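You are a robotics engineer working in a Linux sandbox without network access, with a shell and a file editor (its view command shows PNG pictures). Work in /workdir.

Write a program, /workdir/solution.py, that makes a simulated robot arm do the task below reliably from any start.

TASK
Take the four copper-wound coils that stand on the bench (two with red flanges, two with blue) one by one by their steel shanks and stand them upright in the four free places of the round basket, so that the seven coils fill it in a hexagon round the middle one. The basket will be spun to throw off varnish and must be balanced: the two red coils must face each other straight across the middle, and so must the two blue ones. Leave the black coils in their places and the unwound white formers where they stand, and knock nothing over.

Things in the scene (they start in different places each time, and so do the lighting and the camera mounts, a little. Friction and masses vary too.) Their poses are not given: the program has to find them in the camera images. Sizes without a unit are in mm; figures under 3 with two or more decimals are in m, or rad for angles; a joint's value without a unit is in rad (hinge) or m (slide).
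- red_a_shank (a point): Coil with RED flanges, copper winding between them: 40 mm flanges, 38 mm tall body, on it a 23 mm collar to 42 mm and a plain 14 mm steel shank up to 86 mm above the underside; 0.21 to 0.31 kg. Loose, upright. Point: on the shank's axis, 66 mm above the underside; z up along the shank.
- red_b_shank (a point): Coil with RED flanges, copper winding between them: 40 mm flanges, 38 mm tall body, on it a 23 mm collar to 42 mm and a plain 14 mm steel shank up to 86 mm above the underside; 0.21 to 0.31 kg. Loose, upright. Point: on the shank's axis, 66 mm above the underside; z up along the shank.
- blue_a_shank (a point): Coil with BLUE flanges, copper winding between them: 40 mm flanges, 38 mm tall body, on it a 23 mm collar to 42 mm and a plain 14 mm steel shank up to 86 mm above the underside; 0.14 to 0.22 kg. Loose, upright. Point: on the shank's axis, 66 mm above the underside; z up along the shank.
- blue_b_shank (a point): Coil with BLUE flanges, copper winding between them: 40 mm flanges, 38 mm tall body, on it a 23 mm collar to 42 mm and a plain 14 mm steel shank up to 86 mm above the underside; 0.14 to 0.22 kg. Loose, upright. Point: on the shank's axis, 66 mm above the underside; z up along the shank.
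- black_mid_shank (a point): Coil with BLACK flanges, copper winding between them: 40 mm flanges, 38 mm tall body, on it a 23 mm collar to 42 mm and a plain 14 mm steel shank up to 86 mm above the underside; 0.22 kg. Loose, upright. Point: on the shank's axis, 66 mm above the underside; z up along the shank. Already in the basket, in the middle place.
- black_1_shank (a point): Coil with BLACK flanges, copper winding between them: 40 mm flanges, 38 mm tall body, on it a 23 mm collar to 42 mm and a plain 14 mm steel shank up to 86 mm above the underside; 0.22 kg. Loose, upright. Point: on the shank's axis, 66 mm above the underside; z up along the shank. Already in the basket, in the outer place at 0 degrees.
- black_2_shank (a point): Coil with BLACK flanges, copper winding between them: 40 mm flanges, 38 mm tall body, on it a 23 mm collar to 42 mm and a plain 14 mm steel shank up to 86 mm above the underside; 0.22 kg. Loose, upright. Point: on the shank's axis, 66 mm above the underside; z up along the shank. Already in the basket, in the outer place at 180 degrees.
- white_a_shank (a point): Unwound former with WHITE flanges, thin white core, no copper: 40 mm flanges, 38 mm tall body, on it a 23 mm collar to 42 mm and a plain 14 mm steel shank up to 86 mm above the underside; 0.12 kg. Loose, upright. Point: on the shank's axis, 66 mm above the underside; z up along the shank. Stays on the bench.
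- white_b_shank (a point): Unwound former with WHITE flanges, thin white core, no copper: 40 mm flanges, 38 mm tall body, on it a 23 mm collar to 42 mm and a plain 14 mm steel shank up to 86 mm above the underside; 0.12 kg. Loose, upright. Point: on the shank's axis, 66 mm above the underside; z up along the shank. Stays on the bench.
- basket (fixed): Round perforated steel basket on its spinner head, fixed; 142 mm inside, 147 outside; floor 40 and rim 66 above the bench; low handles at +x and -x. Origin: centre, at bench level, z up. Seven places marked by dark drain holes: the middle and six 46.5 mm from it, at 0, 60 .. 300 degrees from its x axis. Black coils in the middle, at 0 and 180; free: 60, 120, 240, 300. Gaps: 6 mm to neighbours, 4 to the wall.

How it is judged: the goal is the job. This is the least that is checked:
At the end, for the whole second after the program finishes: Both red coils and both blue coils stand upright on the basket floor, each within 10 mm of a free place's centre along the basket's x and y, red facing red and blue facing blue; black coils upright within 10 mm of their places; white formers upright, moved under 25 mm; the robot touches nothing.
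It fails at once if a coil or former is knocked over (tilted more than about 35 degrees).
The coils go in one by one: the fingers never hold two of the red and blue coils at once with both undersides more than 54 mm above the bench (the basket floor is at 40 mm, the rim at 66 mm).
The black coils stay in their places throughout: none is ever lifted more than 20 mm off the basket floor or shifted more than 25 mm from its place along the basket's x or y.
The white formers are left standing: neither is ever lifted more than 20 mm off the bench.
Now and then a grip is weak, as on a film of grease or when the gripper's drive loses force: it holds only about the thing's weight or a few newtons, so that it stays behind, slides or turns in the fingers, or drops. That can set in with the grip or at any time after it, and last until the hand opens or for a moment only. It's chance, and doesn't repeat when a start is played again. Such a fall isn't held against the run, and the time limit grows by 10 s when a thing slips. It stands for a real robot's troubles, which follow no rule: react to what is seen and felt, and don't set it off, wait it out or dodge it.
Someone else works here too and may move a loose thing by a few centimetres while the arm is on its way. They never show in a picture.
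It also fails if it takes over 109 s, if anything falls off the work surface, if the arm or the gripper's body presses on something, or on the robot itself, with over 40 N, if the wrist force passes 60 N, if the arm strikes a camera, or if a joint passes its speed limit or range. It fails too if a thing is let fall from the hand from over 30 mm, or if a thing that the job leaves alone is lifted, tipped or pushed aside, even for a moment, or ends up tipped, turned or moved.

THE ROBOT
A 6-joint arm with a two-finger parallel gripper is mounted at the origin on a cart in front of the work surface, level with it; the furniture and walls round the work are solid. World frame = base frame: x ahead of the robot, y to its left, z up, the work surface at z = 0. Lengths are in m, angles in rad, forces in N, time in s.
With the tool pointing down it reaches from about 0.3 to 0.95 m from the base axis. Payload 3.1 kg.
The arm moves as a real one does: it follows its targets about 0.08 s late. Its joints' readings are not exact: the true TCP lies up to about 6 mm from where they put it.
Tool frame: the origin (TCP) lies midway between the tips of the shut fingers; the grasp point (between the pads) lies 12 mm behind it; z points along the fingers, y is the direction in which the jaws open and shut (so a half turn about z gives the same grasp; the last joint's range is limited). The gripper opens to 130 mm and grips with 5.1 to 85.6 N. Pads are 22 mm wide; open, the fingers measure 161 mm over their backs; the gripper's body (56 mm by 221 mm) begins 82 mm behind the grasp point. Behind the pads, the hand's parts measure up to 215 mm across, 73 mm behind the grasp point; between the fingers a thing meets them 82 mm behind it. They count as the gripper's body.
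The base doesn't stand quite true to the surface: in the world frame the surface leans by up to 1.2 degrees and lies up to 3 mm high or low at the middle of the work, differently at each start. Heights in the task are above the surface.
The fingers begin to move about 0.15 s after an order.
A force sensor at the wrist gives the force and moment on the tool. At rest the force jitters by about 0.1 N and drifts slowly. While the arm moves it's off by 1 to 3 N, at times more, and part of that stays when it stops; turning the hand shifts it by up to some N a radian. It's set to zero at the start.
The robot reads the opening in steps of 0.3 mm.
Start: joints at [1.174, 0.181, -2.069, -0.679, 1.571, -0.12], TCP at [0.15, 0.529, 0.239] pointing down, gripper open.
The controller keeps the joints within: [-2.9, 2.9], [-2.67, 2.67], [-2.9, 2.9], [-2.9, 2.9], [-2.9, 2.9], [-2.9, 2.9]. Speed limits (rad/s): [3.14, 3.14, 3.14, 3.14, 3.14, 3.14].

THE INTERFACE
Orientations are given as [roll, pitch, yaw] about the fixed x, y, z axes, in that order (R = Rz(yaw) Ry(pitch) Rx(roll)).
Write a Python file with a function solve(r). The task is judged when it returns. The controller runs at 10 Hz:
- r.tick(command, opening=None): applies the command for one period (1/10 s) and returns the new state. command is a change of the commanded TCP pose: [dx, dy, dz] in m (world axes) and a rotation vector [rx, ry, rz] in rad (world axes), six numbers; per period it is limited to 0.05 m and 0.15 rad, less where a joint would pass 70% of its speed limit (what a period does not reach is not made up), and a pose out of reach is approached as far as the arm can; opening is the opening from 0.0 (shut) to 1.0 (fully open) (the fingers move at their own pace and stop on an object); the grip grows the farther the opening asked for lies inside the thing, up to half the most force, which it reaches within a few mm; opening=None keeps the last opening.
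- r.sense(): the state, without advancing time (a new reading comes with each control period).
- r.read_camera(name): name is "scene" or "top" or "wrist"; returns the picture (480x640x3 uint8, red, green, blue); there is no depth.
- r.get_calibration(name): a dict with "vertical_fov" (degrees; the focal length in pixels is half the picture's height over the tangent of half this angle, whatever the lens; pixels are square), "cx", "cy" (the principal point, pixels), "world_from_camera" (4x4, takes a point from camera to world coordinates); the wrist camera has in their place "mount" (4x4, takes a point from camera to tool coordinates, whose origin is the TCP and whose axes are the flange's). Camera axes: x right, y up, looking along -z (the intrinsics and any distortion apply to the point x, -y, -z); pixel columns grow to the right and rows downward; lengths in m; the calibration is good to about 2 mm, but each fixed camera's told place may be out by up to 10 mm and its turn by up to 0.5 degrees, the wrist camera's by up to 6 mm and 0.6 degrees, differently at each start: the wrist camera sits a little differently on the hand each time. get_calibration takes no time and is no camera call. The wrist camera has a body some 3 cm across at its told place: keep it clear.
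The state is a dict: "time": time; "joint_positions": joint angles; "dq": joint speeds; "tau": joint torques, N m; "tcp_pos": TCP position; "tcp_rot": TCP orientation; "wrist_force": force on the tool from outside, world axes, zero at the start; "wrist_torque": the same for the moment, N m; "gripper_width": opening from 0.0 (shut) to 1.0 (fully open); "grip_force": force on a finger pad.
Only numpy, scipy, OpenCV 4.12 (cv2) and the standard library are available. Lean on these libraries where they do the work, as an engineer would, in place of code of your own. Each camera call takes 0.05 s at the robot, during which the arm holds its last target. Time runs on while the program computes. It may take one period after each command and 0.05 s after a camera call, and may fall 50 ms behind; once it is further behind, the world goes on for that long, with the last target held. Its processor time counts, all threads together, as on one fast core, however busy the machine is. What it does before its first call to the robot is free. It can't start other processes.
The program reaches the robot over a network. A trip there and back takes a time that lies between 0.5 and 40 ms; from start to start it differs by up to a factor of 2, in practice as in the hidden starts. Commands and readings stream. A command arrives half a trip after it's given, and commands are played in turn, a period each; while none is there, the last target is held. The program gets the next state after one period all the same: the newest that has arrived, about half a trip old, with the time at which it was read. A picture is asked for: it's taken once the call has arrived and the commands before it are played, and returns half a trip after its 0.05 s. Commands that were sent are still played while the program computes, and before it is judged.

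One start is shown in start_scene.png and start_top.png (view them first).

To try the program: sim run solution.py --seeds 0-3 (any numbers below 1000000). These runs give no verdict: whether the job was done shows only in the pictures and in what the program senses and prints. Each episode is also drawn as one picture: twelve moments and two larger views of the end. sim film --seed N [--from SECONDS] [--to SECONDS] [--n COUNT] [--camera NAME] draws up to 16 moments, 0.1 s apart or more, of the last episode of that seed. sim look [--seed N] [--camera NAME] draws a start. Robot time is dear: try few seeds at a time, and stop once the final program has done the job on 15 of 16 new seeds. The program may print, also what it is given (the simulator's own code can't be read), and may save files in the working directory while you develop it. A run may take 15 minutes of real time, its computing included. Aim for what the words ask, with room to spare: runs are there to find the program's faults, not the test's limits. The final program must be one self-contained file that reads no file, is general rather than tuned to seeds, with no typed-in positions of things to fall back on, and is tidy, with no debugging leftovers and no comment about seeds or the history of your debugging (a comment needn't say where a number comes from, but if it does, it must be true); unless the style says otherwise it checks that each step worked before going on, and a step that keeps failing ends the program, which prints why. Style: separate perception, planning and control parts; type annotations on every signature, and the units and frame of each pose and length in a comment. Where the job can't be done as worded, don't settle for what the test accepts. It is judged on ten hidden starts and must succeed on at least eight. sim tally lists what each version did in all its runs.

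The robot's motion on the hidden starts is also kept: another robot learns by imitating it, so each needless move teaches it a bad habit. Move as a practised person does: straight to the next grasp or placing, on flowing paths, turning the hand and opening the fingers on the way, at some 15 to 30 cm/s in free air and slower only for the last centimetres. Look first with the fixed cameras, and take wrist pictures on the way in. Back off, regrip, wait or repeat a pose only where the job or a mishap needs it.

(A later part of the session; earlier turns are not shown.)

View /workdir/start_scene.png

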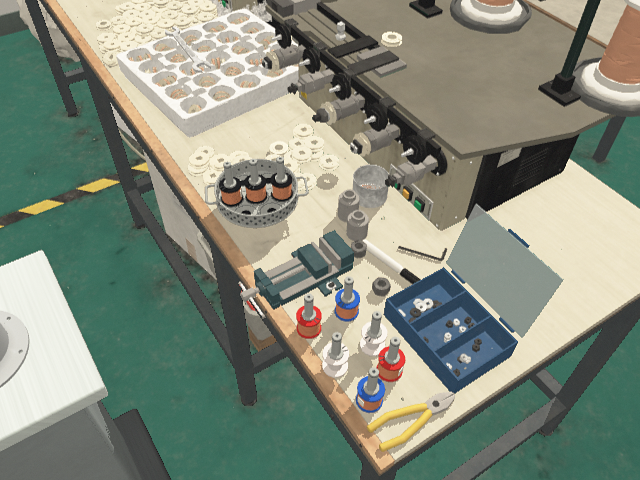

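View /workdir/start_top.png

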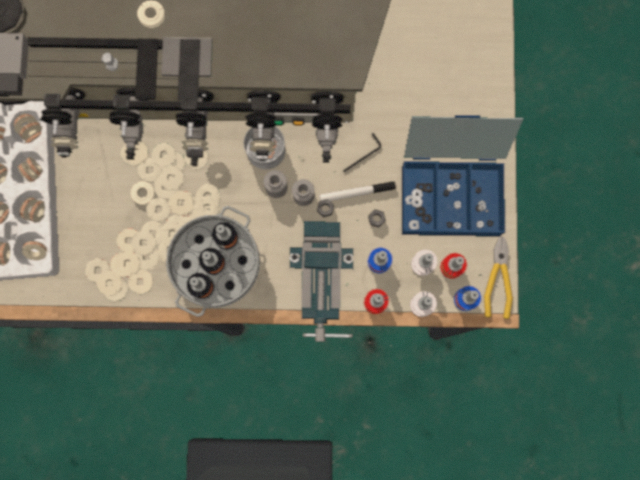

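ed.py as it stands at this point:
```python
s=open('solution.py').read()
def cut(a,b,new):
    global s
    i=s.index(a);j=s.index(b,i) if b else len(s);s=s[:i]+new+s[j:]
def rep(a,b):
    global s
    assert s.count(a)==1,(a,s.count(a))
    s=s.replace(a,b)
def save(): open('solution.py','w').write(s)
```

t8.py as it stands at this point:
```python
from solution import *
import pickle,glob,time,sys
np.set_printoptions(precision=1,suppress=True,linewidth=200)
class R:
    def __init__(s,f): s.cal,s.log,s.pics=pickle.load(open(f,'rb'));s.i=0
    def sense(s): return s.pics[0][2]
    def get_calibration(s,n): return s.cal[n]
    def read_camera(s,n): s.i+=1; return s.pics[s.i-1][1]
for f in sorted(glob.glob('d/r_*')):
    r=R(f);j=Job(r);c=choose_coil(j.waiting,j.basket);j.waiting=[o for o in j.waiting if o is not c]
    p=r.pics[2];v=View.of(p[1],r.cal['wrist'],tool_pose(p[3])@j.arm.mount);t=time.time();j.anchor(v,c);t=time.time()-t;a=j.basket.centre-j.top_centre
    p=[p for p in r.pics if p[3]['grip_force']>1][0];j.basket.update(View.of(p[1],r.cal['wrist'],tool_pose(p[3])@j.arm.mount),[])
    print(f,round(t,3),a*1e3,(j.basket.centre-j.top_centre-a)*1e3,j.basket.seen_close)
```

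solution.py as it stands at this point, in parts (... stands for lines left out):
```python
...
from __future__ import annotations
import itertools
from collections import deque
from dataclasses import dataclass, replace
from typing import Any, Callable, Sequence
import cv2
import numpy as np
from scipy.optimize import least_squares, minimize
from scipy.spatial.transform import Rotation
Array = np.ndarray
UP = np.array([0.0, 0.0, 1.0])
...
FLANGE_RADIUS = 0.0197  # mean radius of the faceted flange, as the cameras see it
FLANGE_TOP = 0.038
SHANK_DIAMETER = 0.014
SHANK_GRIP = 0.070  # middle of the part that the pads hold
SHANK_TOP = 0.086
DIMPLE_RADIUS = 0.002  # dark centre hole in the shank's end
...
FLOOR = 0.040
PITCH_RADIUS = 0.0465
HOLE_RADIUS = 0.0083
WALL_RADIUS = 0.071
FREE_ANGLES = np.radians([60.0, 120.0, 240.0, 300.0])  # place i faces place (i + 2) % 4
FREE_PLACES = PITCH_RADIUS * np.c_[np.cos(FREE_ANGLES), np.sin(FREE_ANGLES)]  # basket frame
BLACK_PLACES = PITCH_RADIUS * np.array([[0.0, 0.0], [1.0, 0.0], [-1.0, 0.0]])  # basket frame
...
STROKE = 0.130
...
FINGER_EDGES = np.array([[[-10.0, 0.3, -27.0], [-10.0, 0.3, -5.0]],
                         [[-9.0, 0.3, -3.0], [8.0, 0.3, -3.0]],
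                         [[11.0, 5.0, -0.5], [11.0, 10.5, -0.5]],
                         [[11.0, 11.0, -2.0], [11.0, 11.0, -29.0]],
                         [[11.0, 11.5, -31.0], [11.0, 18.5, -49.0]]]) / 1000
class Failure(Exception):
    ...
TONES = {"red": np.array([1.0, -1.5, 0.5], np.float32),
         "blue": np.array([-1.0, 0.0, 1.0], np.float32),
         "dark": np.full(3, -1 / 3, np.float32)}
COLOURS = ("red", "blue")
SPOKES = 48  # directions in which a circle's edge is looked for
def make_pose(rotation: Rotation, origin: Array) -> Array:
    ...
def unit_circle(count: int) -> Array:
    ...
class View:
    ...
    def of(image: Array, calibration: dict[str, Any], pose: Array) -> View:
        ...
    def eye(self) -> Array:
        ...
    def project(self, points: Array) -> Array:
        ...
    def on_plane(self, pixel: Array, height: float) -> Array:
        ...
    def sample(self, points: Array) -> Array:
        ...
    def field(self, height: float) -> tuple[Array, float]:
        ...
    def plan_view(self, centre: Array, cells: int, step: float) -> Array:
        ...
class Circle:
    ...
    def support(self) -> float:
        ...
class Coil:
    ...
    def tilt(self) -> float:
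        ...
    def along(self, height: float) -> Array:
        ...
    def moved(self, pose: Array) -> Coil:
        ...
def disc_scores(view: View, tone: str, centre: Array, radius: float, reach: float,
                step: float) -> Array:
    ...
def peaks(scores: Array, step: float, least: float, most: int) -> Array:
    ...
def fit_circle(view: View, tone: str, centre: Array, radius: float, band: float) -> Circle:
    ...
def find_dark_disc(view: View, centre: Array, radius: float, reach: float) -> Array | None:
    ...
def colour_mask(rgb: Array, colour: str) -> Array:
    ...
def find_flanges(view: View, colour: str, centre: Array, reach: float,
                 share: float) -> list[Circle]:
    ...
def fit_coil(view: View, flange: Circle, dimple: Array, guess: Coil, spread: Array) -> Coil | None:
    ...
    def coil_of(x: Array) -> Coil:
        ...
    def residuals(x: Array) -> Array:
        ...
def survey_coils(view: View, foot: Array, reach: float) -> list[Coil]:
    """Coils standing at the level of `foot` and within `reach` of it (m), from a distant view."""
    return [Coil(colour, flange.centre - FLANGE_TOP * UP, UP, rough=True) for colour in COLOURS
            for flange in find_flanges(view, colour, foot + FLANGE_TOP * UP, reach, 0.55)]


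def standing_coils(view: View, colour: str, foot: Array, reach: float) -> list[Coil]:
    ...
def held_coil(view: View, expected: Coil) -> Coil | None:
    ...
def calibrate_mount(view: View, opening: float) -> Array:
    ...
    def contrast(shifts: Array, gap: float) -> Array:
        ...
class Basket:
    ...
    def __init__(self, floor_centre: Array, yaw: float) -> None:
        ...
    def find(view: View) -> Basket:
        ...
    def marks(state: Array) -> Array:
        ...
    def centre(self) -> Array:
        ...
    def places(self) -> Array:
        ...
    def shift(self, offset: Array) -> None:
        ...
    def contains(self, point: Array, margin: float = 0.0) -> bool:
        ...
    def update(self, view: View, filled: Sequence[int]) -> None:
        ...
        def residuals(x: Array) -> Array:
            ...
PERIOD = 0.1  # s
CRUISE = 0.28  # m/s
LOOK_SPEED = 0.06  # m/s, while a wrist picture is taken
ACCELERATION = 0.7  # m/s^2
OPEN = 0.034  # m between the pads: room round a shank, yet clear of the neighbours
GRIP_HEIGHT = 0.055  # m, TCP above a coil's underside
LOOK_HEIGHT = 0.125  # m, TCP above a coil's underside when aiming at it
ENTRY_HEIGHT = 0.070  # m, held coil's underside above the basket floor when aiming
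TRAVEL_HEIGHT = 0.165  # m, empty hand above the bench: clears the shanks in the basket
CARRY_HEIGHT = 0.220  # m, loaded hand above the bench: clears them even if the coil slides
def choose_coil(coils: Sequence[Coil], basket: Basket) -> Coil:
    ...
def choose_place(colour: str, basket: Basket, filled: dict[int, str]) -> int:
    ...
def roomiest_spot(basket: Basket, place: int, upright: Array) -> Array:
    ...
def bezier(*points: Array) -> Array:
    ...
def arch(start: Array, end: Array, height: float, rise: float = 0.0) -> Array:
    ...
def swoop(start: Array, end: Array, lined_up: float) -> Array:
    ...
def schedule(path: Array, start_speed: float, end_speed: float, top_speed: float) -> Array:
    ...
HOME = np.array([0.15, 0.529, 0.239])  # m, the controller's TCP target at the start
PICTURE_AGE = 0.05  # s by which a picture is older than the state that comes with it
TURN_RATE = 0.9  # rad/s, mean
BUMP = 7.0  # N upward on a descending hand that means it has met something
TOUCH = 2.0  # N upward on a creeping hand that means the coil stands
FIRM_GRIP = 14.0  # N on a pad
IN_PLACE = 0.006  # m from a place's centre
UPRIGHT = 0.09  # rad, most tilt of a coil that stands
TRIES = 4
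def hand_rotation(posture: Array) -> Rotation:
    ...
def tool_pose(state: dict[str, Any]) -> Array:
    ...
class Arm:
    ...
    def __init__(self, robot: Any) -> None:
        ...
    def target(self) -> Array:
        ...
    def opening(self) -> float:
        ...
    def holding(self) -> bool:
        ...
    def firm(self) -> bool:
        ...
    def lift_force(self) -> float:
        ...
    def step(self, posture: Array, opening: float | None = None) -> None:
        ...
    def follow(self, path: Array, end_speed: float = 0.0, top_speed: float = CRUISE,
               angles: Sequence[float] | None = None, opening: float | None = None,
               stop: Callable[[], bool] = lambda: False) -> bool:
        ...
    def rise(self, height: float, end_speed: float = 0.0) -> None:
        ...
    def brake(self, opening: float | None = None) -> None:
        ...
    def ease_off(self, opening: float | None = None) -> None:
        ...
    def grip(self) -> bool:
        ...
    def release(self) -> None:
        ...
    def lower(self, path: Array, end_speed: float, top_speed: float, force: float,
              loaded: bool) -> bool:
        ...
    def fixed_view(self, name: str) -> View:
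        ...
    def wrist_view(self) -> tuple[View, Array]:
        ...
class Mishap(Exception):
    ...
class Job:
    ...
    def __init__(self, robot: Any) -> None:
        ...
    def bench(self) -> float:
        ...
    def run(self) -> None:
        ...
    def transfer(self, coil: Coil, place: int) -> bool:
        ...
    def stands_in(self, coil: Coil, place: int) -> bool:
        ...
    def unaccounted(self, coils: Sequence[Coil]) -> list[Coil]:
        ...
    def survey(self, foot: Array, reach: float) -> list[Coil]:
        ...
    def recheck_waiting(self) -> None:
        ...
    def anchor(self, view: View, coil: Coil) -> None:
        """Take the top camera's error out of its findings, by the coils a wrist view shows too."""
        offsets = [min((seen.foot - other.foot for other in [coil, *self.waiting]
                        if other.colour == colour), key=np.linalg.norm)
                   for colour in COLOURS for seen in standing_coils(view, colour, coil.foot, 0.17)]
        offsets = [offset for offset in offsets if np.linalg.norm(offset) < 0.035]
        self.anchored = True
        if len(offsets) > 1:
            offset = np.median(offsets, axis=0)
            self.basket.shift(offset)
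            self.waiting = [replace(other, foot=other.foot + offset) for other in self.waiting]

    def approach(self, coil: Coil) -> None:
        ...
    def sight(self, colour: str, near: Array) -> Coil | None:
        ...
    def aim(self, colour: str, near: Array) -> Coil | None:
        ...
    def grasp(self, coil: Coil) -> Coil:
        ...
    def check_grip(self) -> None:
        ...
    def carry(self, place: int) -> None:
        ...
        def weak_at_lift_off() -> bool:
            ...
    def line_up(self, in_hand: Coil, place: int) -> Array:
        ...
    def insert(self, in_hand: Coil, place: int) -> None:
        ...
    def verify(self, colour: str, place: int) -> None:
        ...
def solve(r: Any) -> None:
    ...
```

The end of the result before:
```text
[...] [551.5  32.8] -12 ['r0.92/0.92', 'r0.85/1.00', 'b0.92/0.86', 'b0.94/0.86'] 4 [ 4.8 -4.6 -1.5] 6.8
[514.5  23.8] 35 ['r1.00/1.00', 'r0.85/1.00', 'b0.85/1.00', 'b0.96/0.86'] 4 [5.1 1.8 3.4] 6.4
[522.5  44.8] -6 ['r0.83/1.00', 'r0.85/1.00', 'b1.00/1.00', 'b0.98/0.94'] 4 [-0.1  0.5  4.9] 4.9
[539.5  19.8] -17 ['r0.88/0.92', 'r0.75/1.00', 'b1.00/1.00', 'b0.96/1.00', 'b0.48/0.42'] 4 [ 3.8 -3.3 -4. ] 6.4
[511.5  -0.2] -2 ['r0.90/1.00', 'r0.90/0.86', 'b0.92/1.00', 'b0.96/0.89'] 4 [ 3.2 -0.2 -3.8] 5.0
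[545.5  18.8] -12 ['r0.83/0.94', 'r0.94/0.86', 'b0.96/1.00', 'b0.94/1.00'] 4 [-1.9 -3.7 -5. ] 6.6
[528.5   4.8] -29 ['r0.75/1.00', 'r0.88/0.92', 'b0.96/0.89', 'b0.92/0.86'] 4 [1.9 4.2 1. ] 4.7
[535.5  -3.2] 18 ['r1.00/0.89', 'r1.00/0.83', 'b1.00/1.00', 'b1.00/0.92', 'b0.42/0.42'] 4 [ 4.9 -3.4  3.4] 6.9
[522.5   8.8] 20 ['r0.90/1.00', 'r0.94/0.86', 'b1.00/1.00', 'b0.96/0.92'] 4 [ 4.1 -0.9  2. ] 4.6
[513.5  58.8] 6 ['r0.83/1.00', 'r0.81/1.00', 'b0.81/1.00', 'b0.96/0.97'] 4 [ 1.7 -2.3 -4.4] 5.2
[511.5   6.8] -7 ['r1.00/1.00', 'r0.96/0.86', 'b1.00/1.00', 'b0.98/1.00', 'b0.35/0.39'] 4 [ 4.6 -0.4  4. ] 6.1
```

```bash
cd /workdir; python3 - <<'E'
from ed import *
cut("        offsets = [min((seen.foot","        offsets = [offset for",'''        seen = [found for colour in COLOURS
                for found in standing_coils(view, colour, coil.foot, 0.17)]
        exact = [found for found in seen if not found.rough]
        offsets = [min((found.foot - other.foot for other in [coil, *self.waiting]
                        if other.colour == found.colour), key=np.linalg.norm)
                   for found in (exact if len(exact) > 1 else seen)]
''')
rep("reach, 0.55)]","reach, 0.6)]")
save()
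E
python3 t8.py | cut -c18- | head -30; sim run solution.py --seeds 100-107
```

```text
0.039 [  9.1 -17.3  -3.2] [1.6 3.4 0.3] True
0.041 [-2.2 -0.8 -0.3] [-1.3 -1.3  1.7] True
0.026 [-4.5 -6.8 -3.8] [-1.8  1.8  2.8] True
0.032 [ 2.9  3.9 -5.7] [0.3 3.  2.2] True
0.037 [ 12.8 -10.2   2.5] [-3.   6.8 -1.6] True
0.037 [ 2.2 -1.6  2. ] [0.3 2.3 0.2] True
0.04 [ 4.4 -6.  -5.7] [-1.6  4.8  6.6] True
0.039 [-1.  -4.4 -3.9] [-0.3  1.8  6.5] True
0.044 [ 3.4 -0.7  0.8] [-1.8  3.3 -1.9] True
0.035 [ 3.4  3.6 -4.9] [-0.4  3.5  1.5] True
0.035 [ 3.2 -8.3 -0.3] [-1.   3.1  1.1] True
0.043 [  4.2 -12.7   1.6] [-2.9  5.1 -2.4] True
0.035 [14.5 -6.  -6. ] [1.3 1.9 4.8] True
0.044 [5.3 5.3 4.4] [ 0.3  3.4 -5.9] True
0.051 [ -6.3 -15.5   1. ] [-1.2  1.9 -2.8] True
0.044 [ 7.2 -2.7 -3.1] [-1.9  4.1 -0.1] True
0.051 [ -6.5 -10.9   5.5] [-3.   2.   2.1] True
0.039 [13.  -0.2 -3.9] [ 2.1  6.8 -1.7] True
0.039 [  2.3 -23.7  -3.1] [-1.5  4.3  2.3] True
0.03 [12.7 -4.9 -3.9] [-9.7  2.5  0.2] True
0.043 [ 7.   2.9 -4.2] [1.3 5.  1.7] True
0.052 [ 3.4 -3.3 -4.1] [1.2 1.3 4. ] True
0.045 [-4.3 -9.4 -1.6] [ 2.5  3.7 -3.3] True
0.038 [ 9.7 -1.   2.3] [-1.2  4.3 -2.4] True
seed 100: ran (30.87 s, 0.09 s of it while the program computed)
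  peaks (forces smoothed over 0.04 s; joint_speed as a share of its limit): {'wrist_N': 5.82, 'joint_speed': 0.3}
  printed:
    Done: all four coils were seen standing in their places.
seed 101: ran (31.67 s, 0.08 s of it while the program computed)
  peaks (forces smoothed over 0.04 s; joint_speed as a share of its limit): {'wrist_N': 7.76, 'joint_speed': 0.29}
  printed:
    Done: all four coils were seen standing in their places.
seed 102: ran (31.96 s, 0.09 s of it while the program computed)
  peaks (forces smoothed over 0.04 s; joint_speed as a share of its limit): {'wrist_N': 9.22, 'joint_speed': 0.27}; upsets: ['red_a was moved 26 mm at 3.1 s']
  printed:
    Done: all four coils were seen standing in their places.
seed 103: ran (29.84 s, 0.12 s of it while the program computed)
  peaks (forces smoothed over 0.04 s; joint_speed as a share of its limit): {'wrist_N': 8.62, 'joint_speed': 0.31}; upsets: ['red_a was moved 18 mm at 3.2 s']
  printed:
    Done: all four coils were seen standing in their places.
seed 104: ran (31.2 s, 0.05 s of it while the program computed)
  peaks (forces smoothed over 0.04 s; joint_speed as a share of its limit): {'wrist_N': 8.55, 'joint_speed': 0.28}
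  printed:
    Done: all four coils were seen standing in their places.
seed 105: ran (31.84 s, 0.06 s of it while the program computed)
  peaks (forces smoothed over 0.04 s; joint_speed as a share of its limit): {'wrist_N': 6.71, 'joint_speed': 0.31}; upsets: ['red_a was moved 29 mm at 3.8 s']
  printed:
    Done: all four coils were seen standing in their places.
seed 106: ran (30.82 s, 0.07 s of it while the program computed)
  peaks (forces smoothed over 0.04 s; joint_speed as a share of its limit): {'wrist_N': 9.13, 'joint_speed': 0.3}
  printed:
    Done: all four coils were seen standing in their places.
seed 107: ran (35.48 s, 0.07 s of it while the program computed)
  peaks (forces smoothed over 0.04 s; joint_speed as a share of its limit): {'wrist_N': 14.67, 'joint_speed': 0.31}
  printed:
    7.9 s, blue coil: the grip went weak, so it was put back
    Done: all four coils were seen standing in their places.
seed 100 drawn, picture: /workdir/pics/film_38_100.png
seed 101 drawn, picture: /workdir/pics/film_38_101.png
seed 102 drawn, picture: /workdir/pics/film_38_102.png
seed 103 drawn, picture: /workdir/pics/film_38_103.png
seed 104 drawn, picture: /workdir/pics/film_38_104.png
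seed 105 drawn, picture: /workdir/pics/film_38_105.png
seed 106 drawn, picture: /workdir/pics/film_38_106.png
seed 107 drawn, picture: /workdir/pics/film_38_107.png
8 run
```

```bash
cd /workdir; sim film --seed 107 --from 4.5 --to 10.5 --n 16; sim run solution.py --seeds 108-115 | grep -v drawn; python3 - <<'E'
import cv2,glob,numpy as np
t=[]
for s in range(100,116):
    im=cv2.imread(sorted(glob.glob(f'pics/film_*_{s}.png'))[0] if s!=107 else 'pics/film_38_107.png');b=im[675:]
    x=np.hstack([cv2.resize(b[30:410,130:560],(340,300)),cv2.resize(b[130:330,720:1130],(615,300))]);cv2.putText(x,str(s),(5,25),0,.9,(0,255,255),2);t.append(x)
for k in (0,1): cv2.imwrite(f'pics/end{k}.png',np.vstack([np.hstack(t[i:i+2]) for i in range(8*k,8*k+8,2)]))
E
```

View /workdir/pics/end0.png

View /workdir/pics/end1.png

```text
picture: /workdir/pics/part_0_107.png
seed 108: ran (33.67 s, 0.08 s of it while the program computed)
  peaks (forces smoothed over 0.04 s; joint_speed as a share of its limit): {'wrist_N': 7.58, 'joint_speed': 0.31}; upsets: ['red_a was moved 27 mm at 3.4 s']
  printed:
    12.0 s, blue coil: it slipped out of the fingers
    Done: all four coils were seen standing in their places.
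seed 109: ran (32.41 s, 0.22 s of it while the program computed)
  peaks (forces smoothed over 0.04 s; joint_speed as a share of its limit): {'wrist_N': 8.16, 'joint_speed': 0.3}
  printed:
    Done: all four coils were seen standing in their places.
seed 110: ran (31.37 s, 0.09 s of it while the program computed)
  peaks (forces smoothed over 0.04 s; joint_speed as a share of its limit): {'wrist_N': 7.46, 'joint_speed': 0.28}
  printed:
    Done: all four coils were seen standing in their places.
seed 111: ran (30.57 s, 0.08 s of it while the program computed)
  peaks (forces smoothed over 0.04 s; joint_speed as a share of its limit): {'wrist_N': 7.89, 'joint_speed': 0.31}
  printed:
    Done: all four coils were seen standing in their places.
seed 112: ran (31.12 s, 0.09 s of it while the program computed)
  peaks (forces smoothed over 0.04 s; joint_speed as a share of its limit): {'wrist_N': 8.58, 'joint_speed': 0.32}
  printed:
    Done: all four coils were seen standing in their places.
seed 113: ran (29.86 s, 0.07 s of it while the program computed)
  peaks (forces smoothed over 0.04 s; joint_speed as a share of its limit): {'wrist_N': 7.67, 'joint_speed': 0.28}
  printed:
    Done: all four coils were seen standing in their places.
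seed 114: ran (30.72 s, 0.16 s of it while the program computed)
  peaks (forces smoothed over 0.04 s; joint_speed as a share of its limit): {'wrist_N': 7.18, 'joint_speed': 0.31}
  printed:
    Done: all four coils were seen standing in their places.
seed 115: ran (31.13 s, 0.07 s of it while the program computed)
  peaks (forces smoothed over 0.04 s; joint_speed as a share of its limit): {'wrist_N': 6.08, 'joint_speed': 0.3}
  printed:
    Done: all four coils were seen standing in their places.
8 run
```

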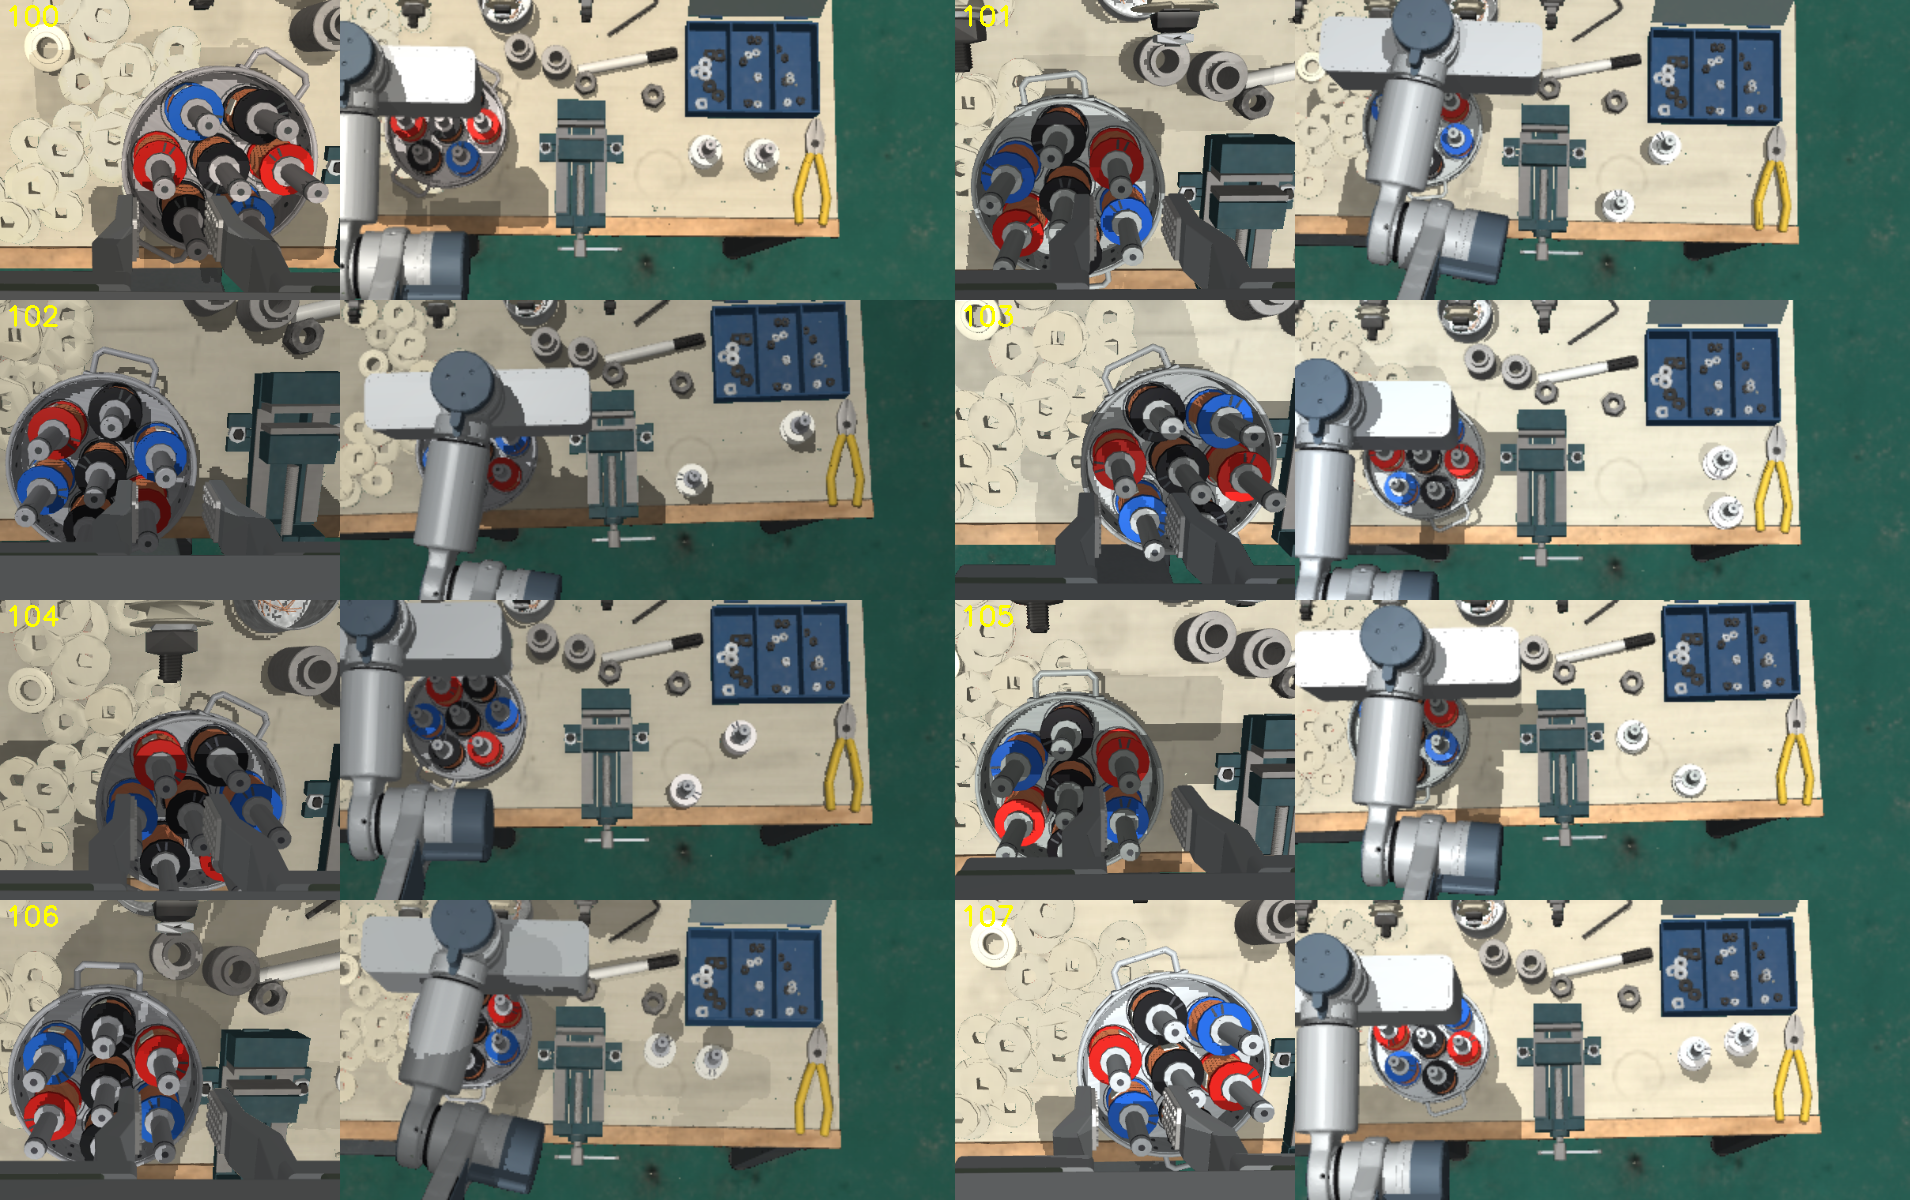

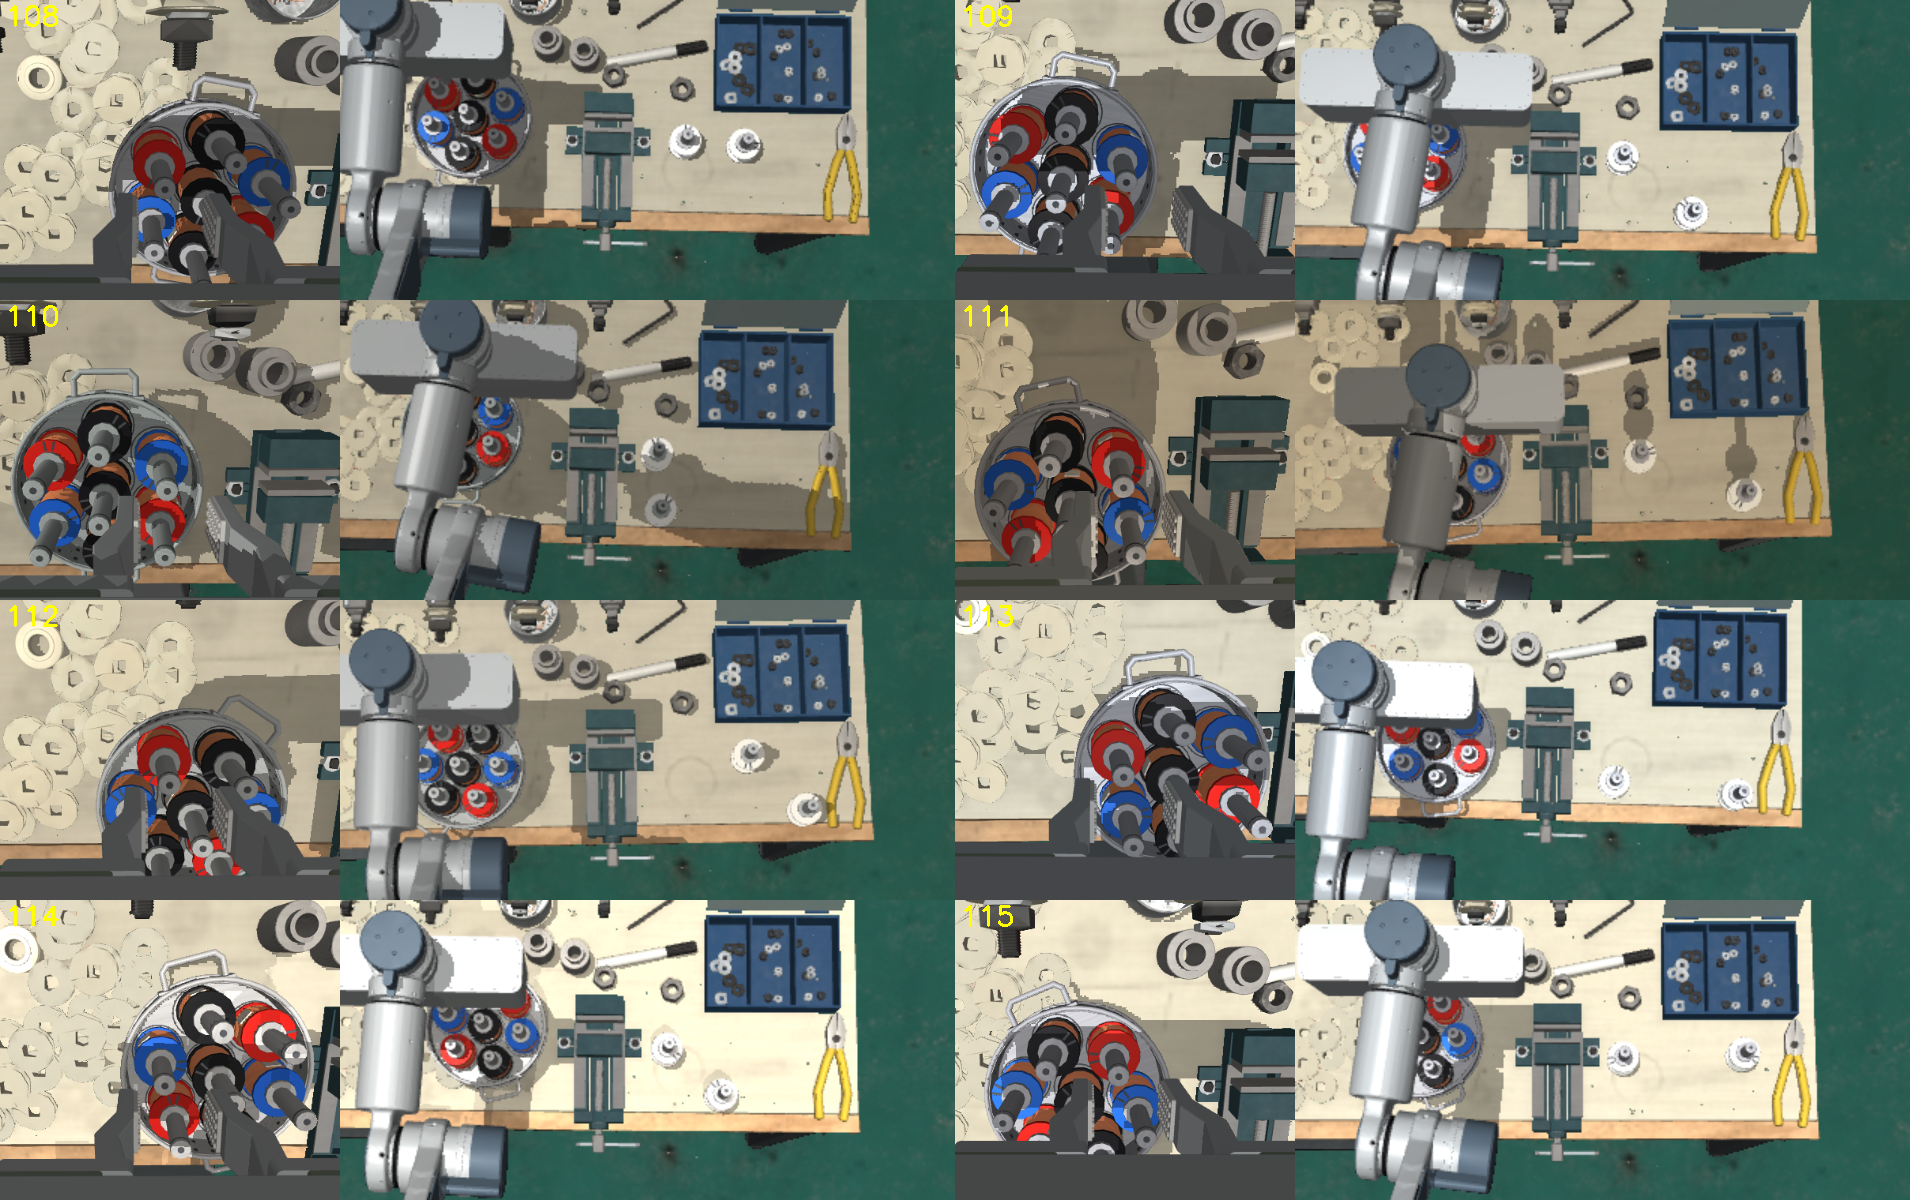

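```bash
cd /workdir; sim film --seed 108 --from 10.8 --to 14 --n 12; sim tally solution.py | tail -25; cat > t10.py <<'E'
from solution import *
import pickle,glob
for f in sorted(glob.glob('d/r_26*')):
    cal,log,pics=pickle.load(open(f,'rb'));c=cal['top'];T=[View.of(p[1],c,c['world_from_camera']) for p in pics if p[0]=='top']
    import solution; solution.TONES['w']=np.array([-1.,0,1.5],np.float32)
    m=np.mean([k.foot for k in survey_coils(T[0],np.array([.5,-.3,0]),.2)],0)+.038*UP
    W=m+peaks(disc_scores(T[-1],'w',m,.0197,.13,.002),.002,.55,4)
    W=[w for w in W if np.median(T[-1].sample(w+.016*unit_circle(24)[None]).min(2))>100]
    print(f,[round(1e3*np.linalg.norm(fit_circle(T[0],'w',w,.0197,.004).centre-fit_circle(T[-1],'w',w,.0197,.004).centre),2) for w in W])
E
python3 t10.py; grep -n -i "seed\|DBG\|open(" solution.py; wc -l solution.py; ls pics | grep part
```

View /workdir/pics/part_0_107.png

```text
picture: /workdir/pics/part_1_108.png
version 1, probe.py: 4 runs, on seeds 0-3; peak wrist force 0 N, highest fall 0 mm, largest shift of a thing to be left alone 0 mm
version 2, probe2.py: 2 runs, on seeds 0-1; peak wrist force 6 N, highest fall 0 mm, largest shift of a thing to be left alone 0 mm
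version 3, dev.py: 3 runs, on seeds 0-2; peak wrist force 10 N, highest fall 1 mm, largest shift of a thing to be left alone 0 mm
version 4, dev.py: 6 runs, on seeds 3-8; peak wrist force 12 N, highest fall 0 mm, largest shift of a thing to be left alone 0 mm
version 5, dev.py: 4 runs, on seeds 3,10-12; peak wrist force 16 N, highest fall 0 mm, largest shift of a thing to be left alone 0 mm
version 6, dev.py: 1 runs, on seeds 20; peak wrist force 12 N, highest fall 10 mm, largest shift of a thing to be left alone 0 mm
version 7, dev.py: 1 runs, on seeds 21; peak wrist force 8 N, highest fall 30 mm, largest shift of a thing to be left alone 0 mm
version 8, dev.py: 1 runs, on seeds 22; peak wrist force 8 N, highest fall 6 mm, largest shift of a thing to be left alone 0 mm
version 9, dev.py: 8 runs, on seeds 30-37; peak wrist force 11 N, highest fall 0 mm, largest shift of a thing to be left alone 0 mm
version 10, solution.py as it stands: 16 runs, on seeds 100-115; peak wrist force 15 N, highest fall 6 mm, largest shift of a thing to be left alone 0 mm
d/r_26056178.pkl [np.float64(0.11), np.float64(0.08)]
d/r_26083820.pkl [np.float64(0.46), np.float64(0.03)]
d/r_26123553.pkl [np.float64(1.24), np.float64(0.06)]
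d/r_26124003.pkl [np.float64(0.28), np.float64(0.32)]
d/r_26134346.pkl [np.float64(0.02), np.float64(0.11)]
d/r_26144704.pkl [np.float64(0.03), np.float64(1.18)]
d/r_26170099.pkl [np.float64(0.21), np.float64(0.21)]
d/r_26178072.pkl [np.float64(0.14), np.float64(0.09)]
955 solution.py
part_0_107.png
part_1_108.png
```

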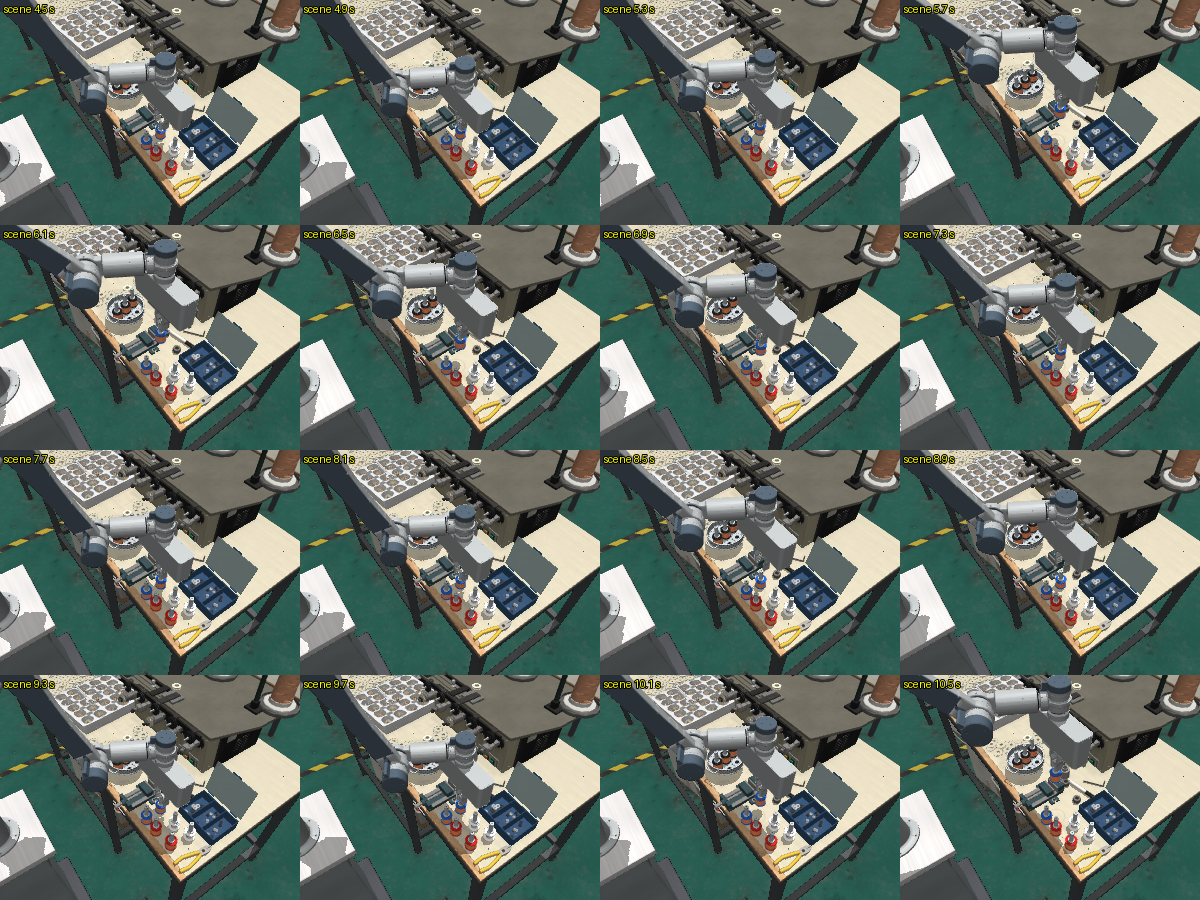

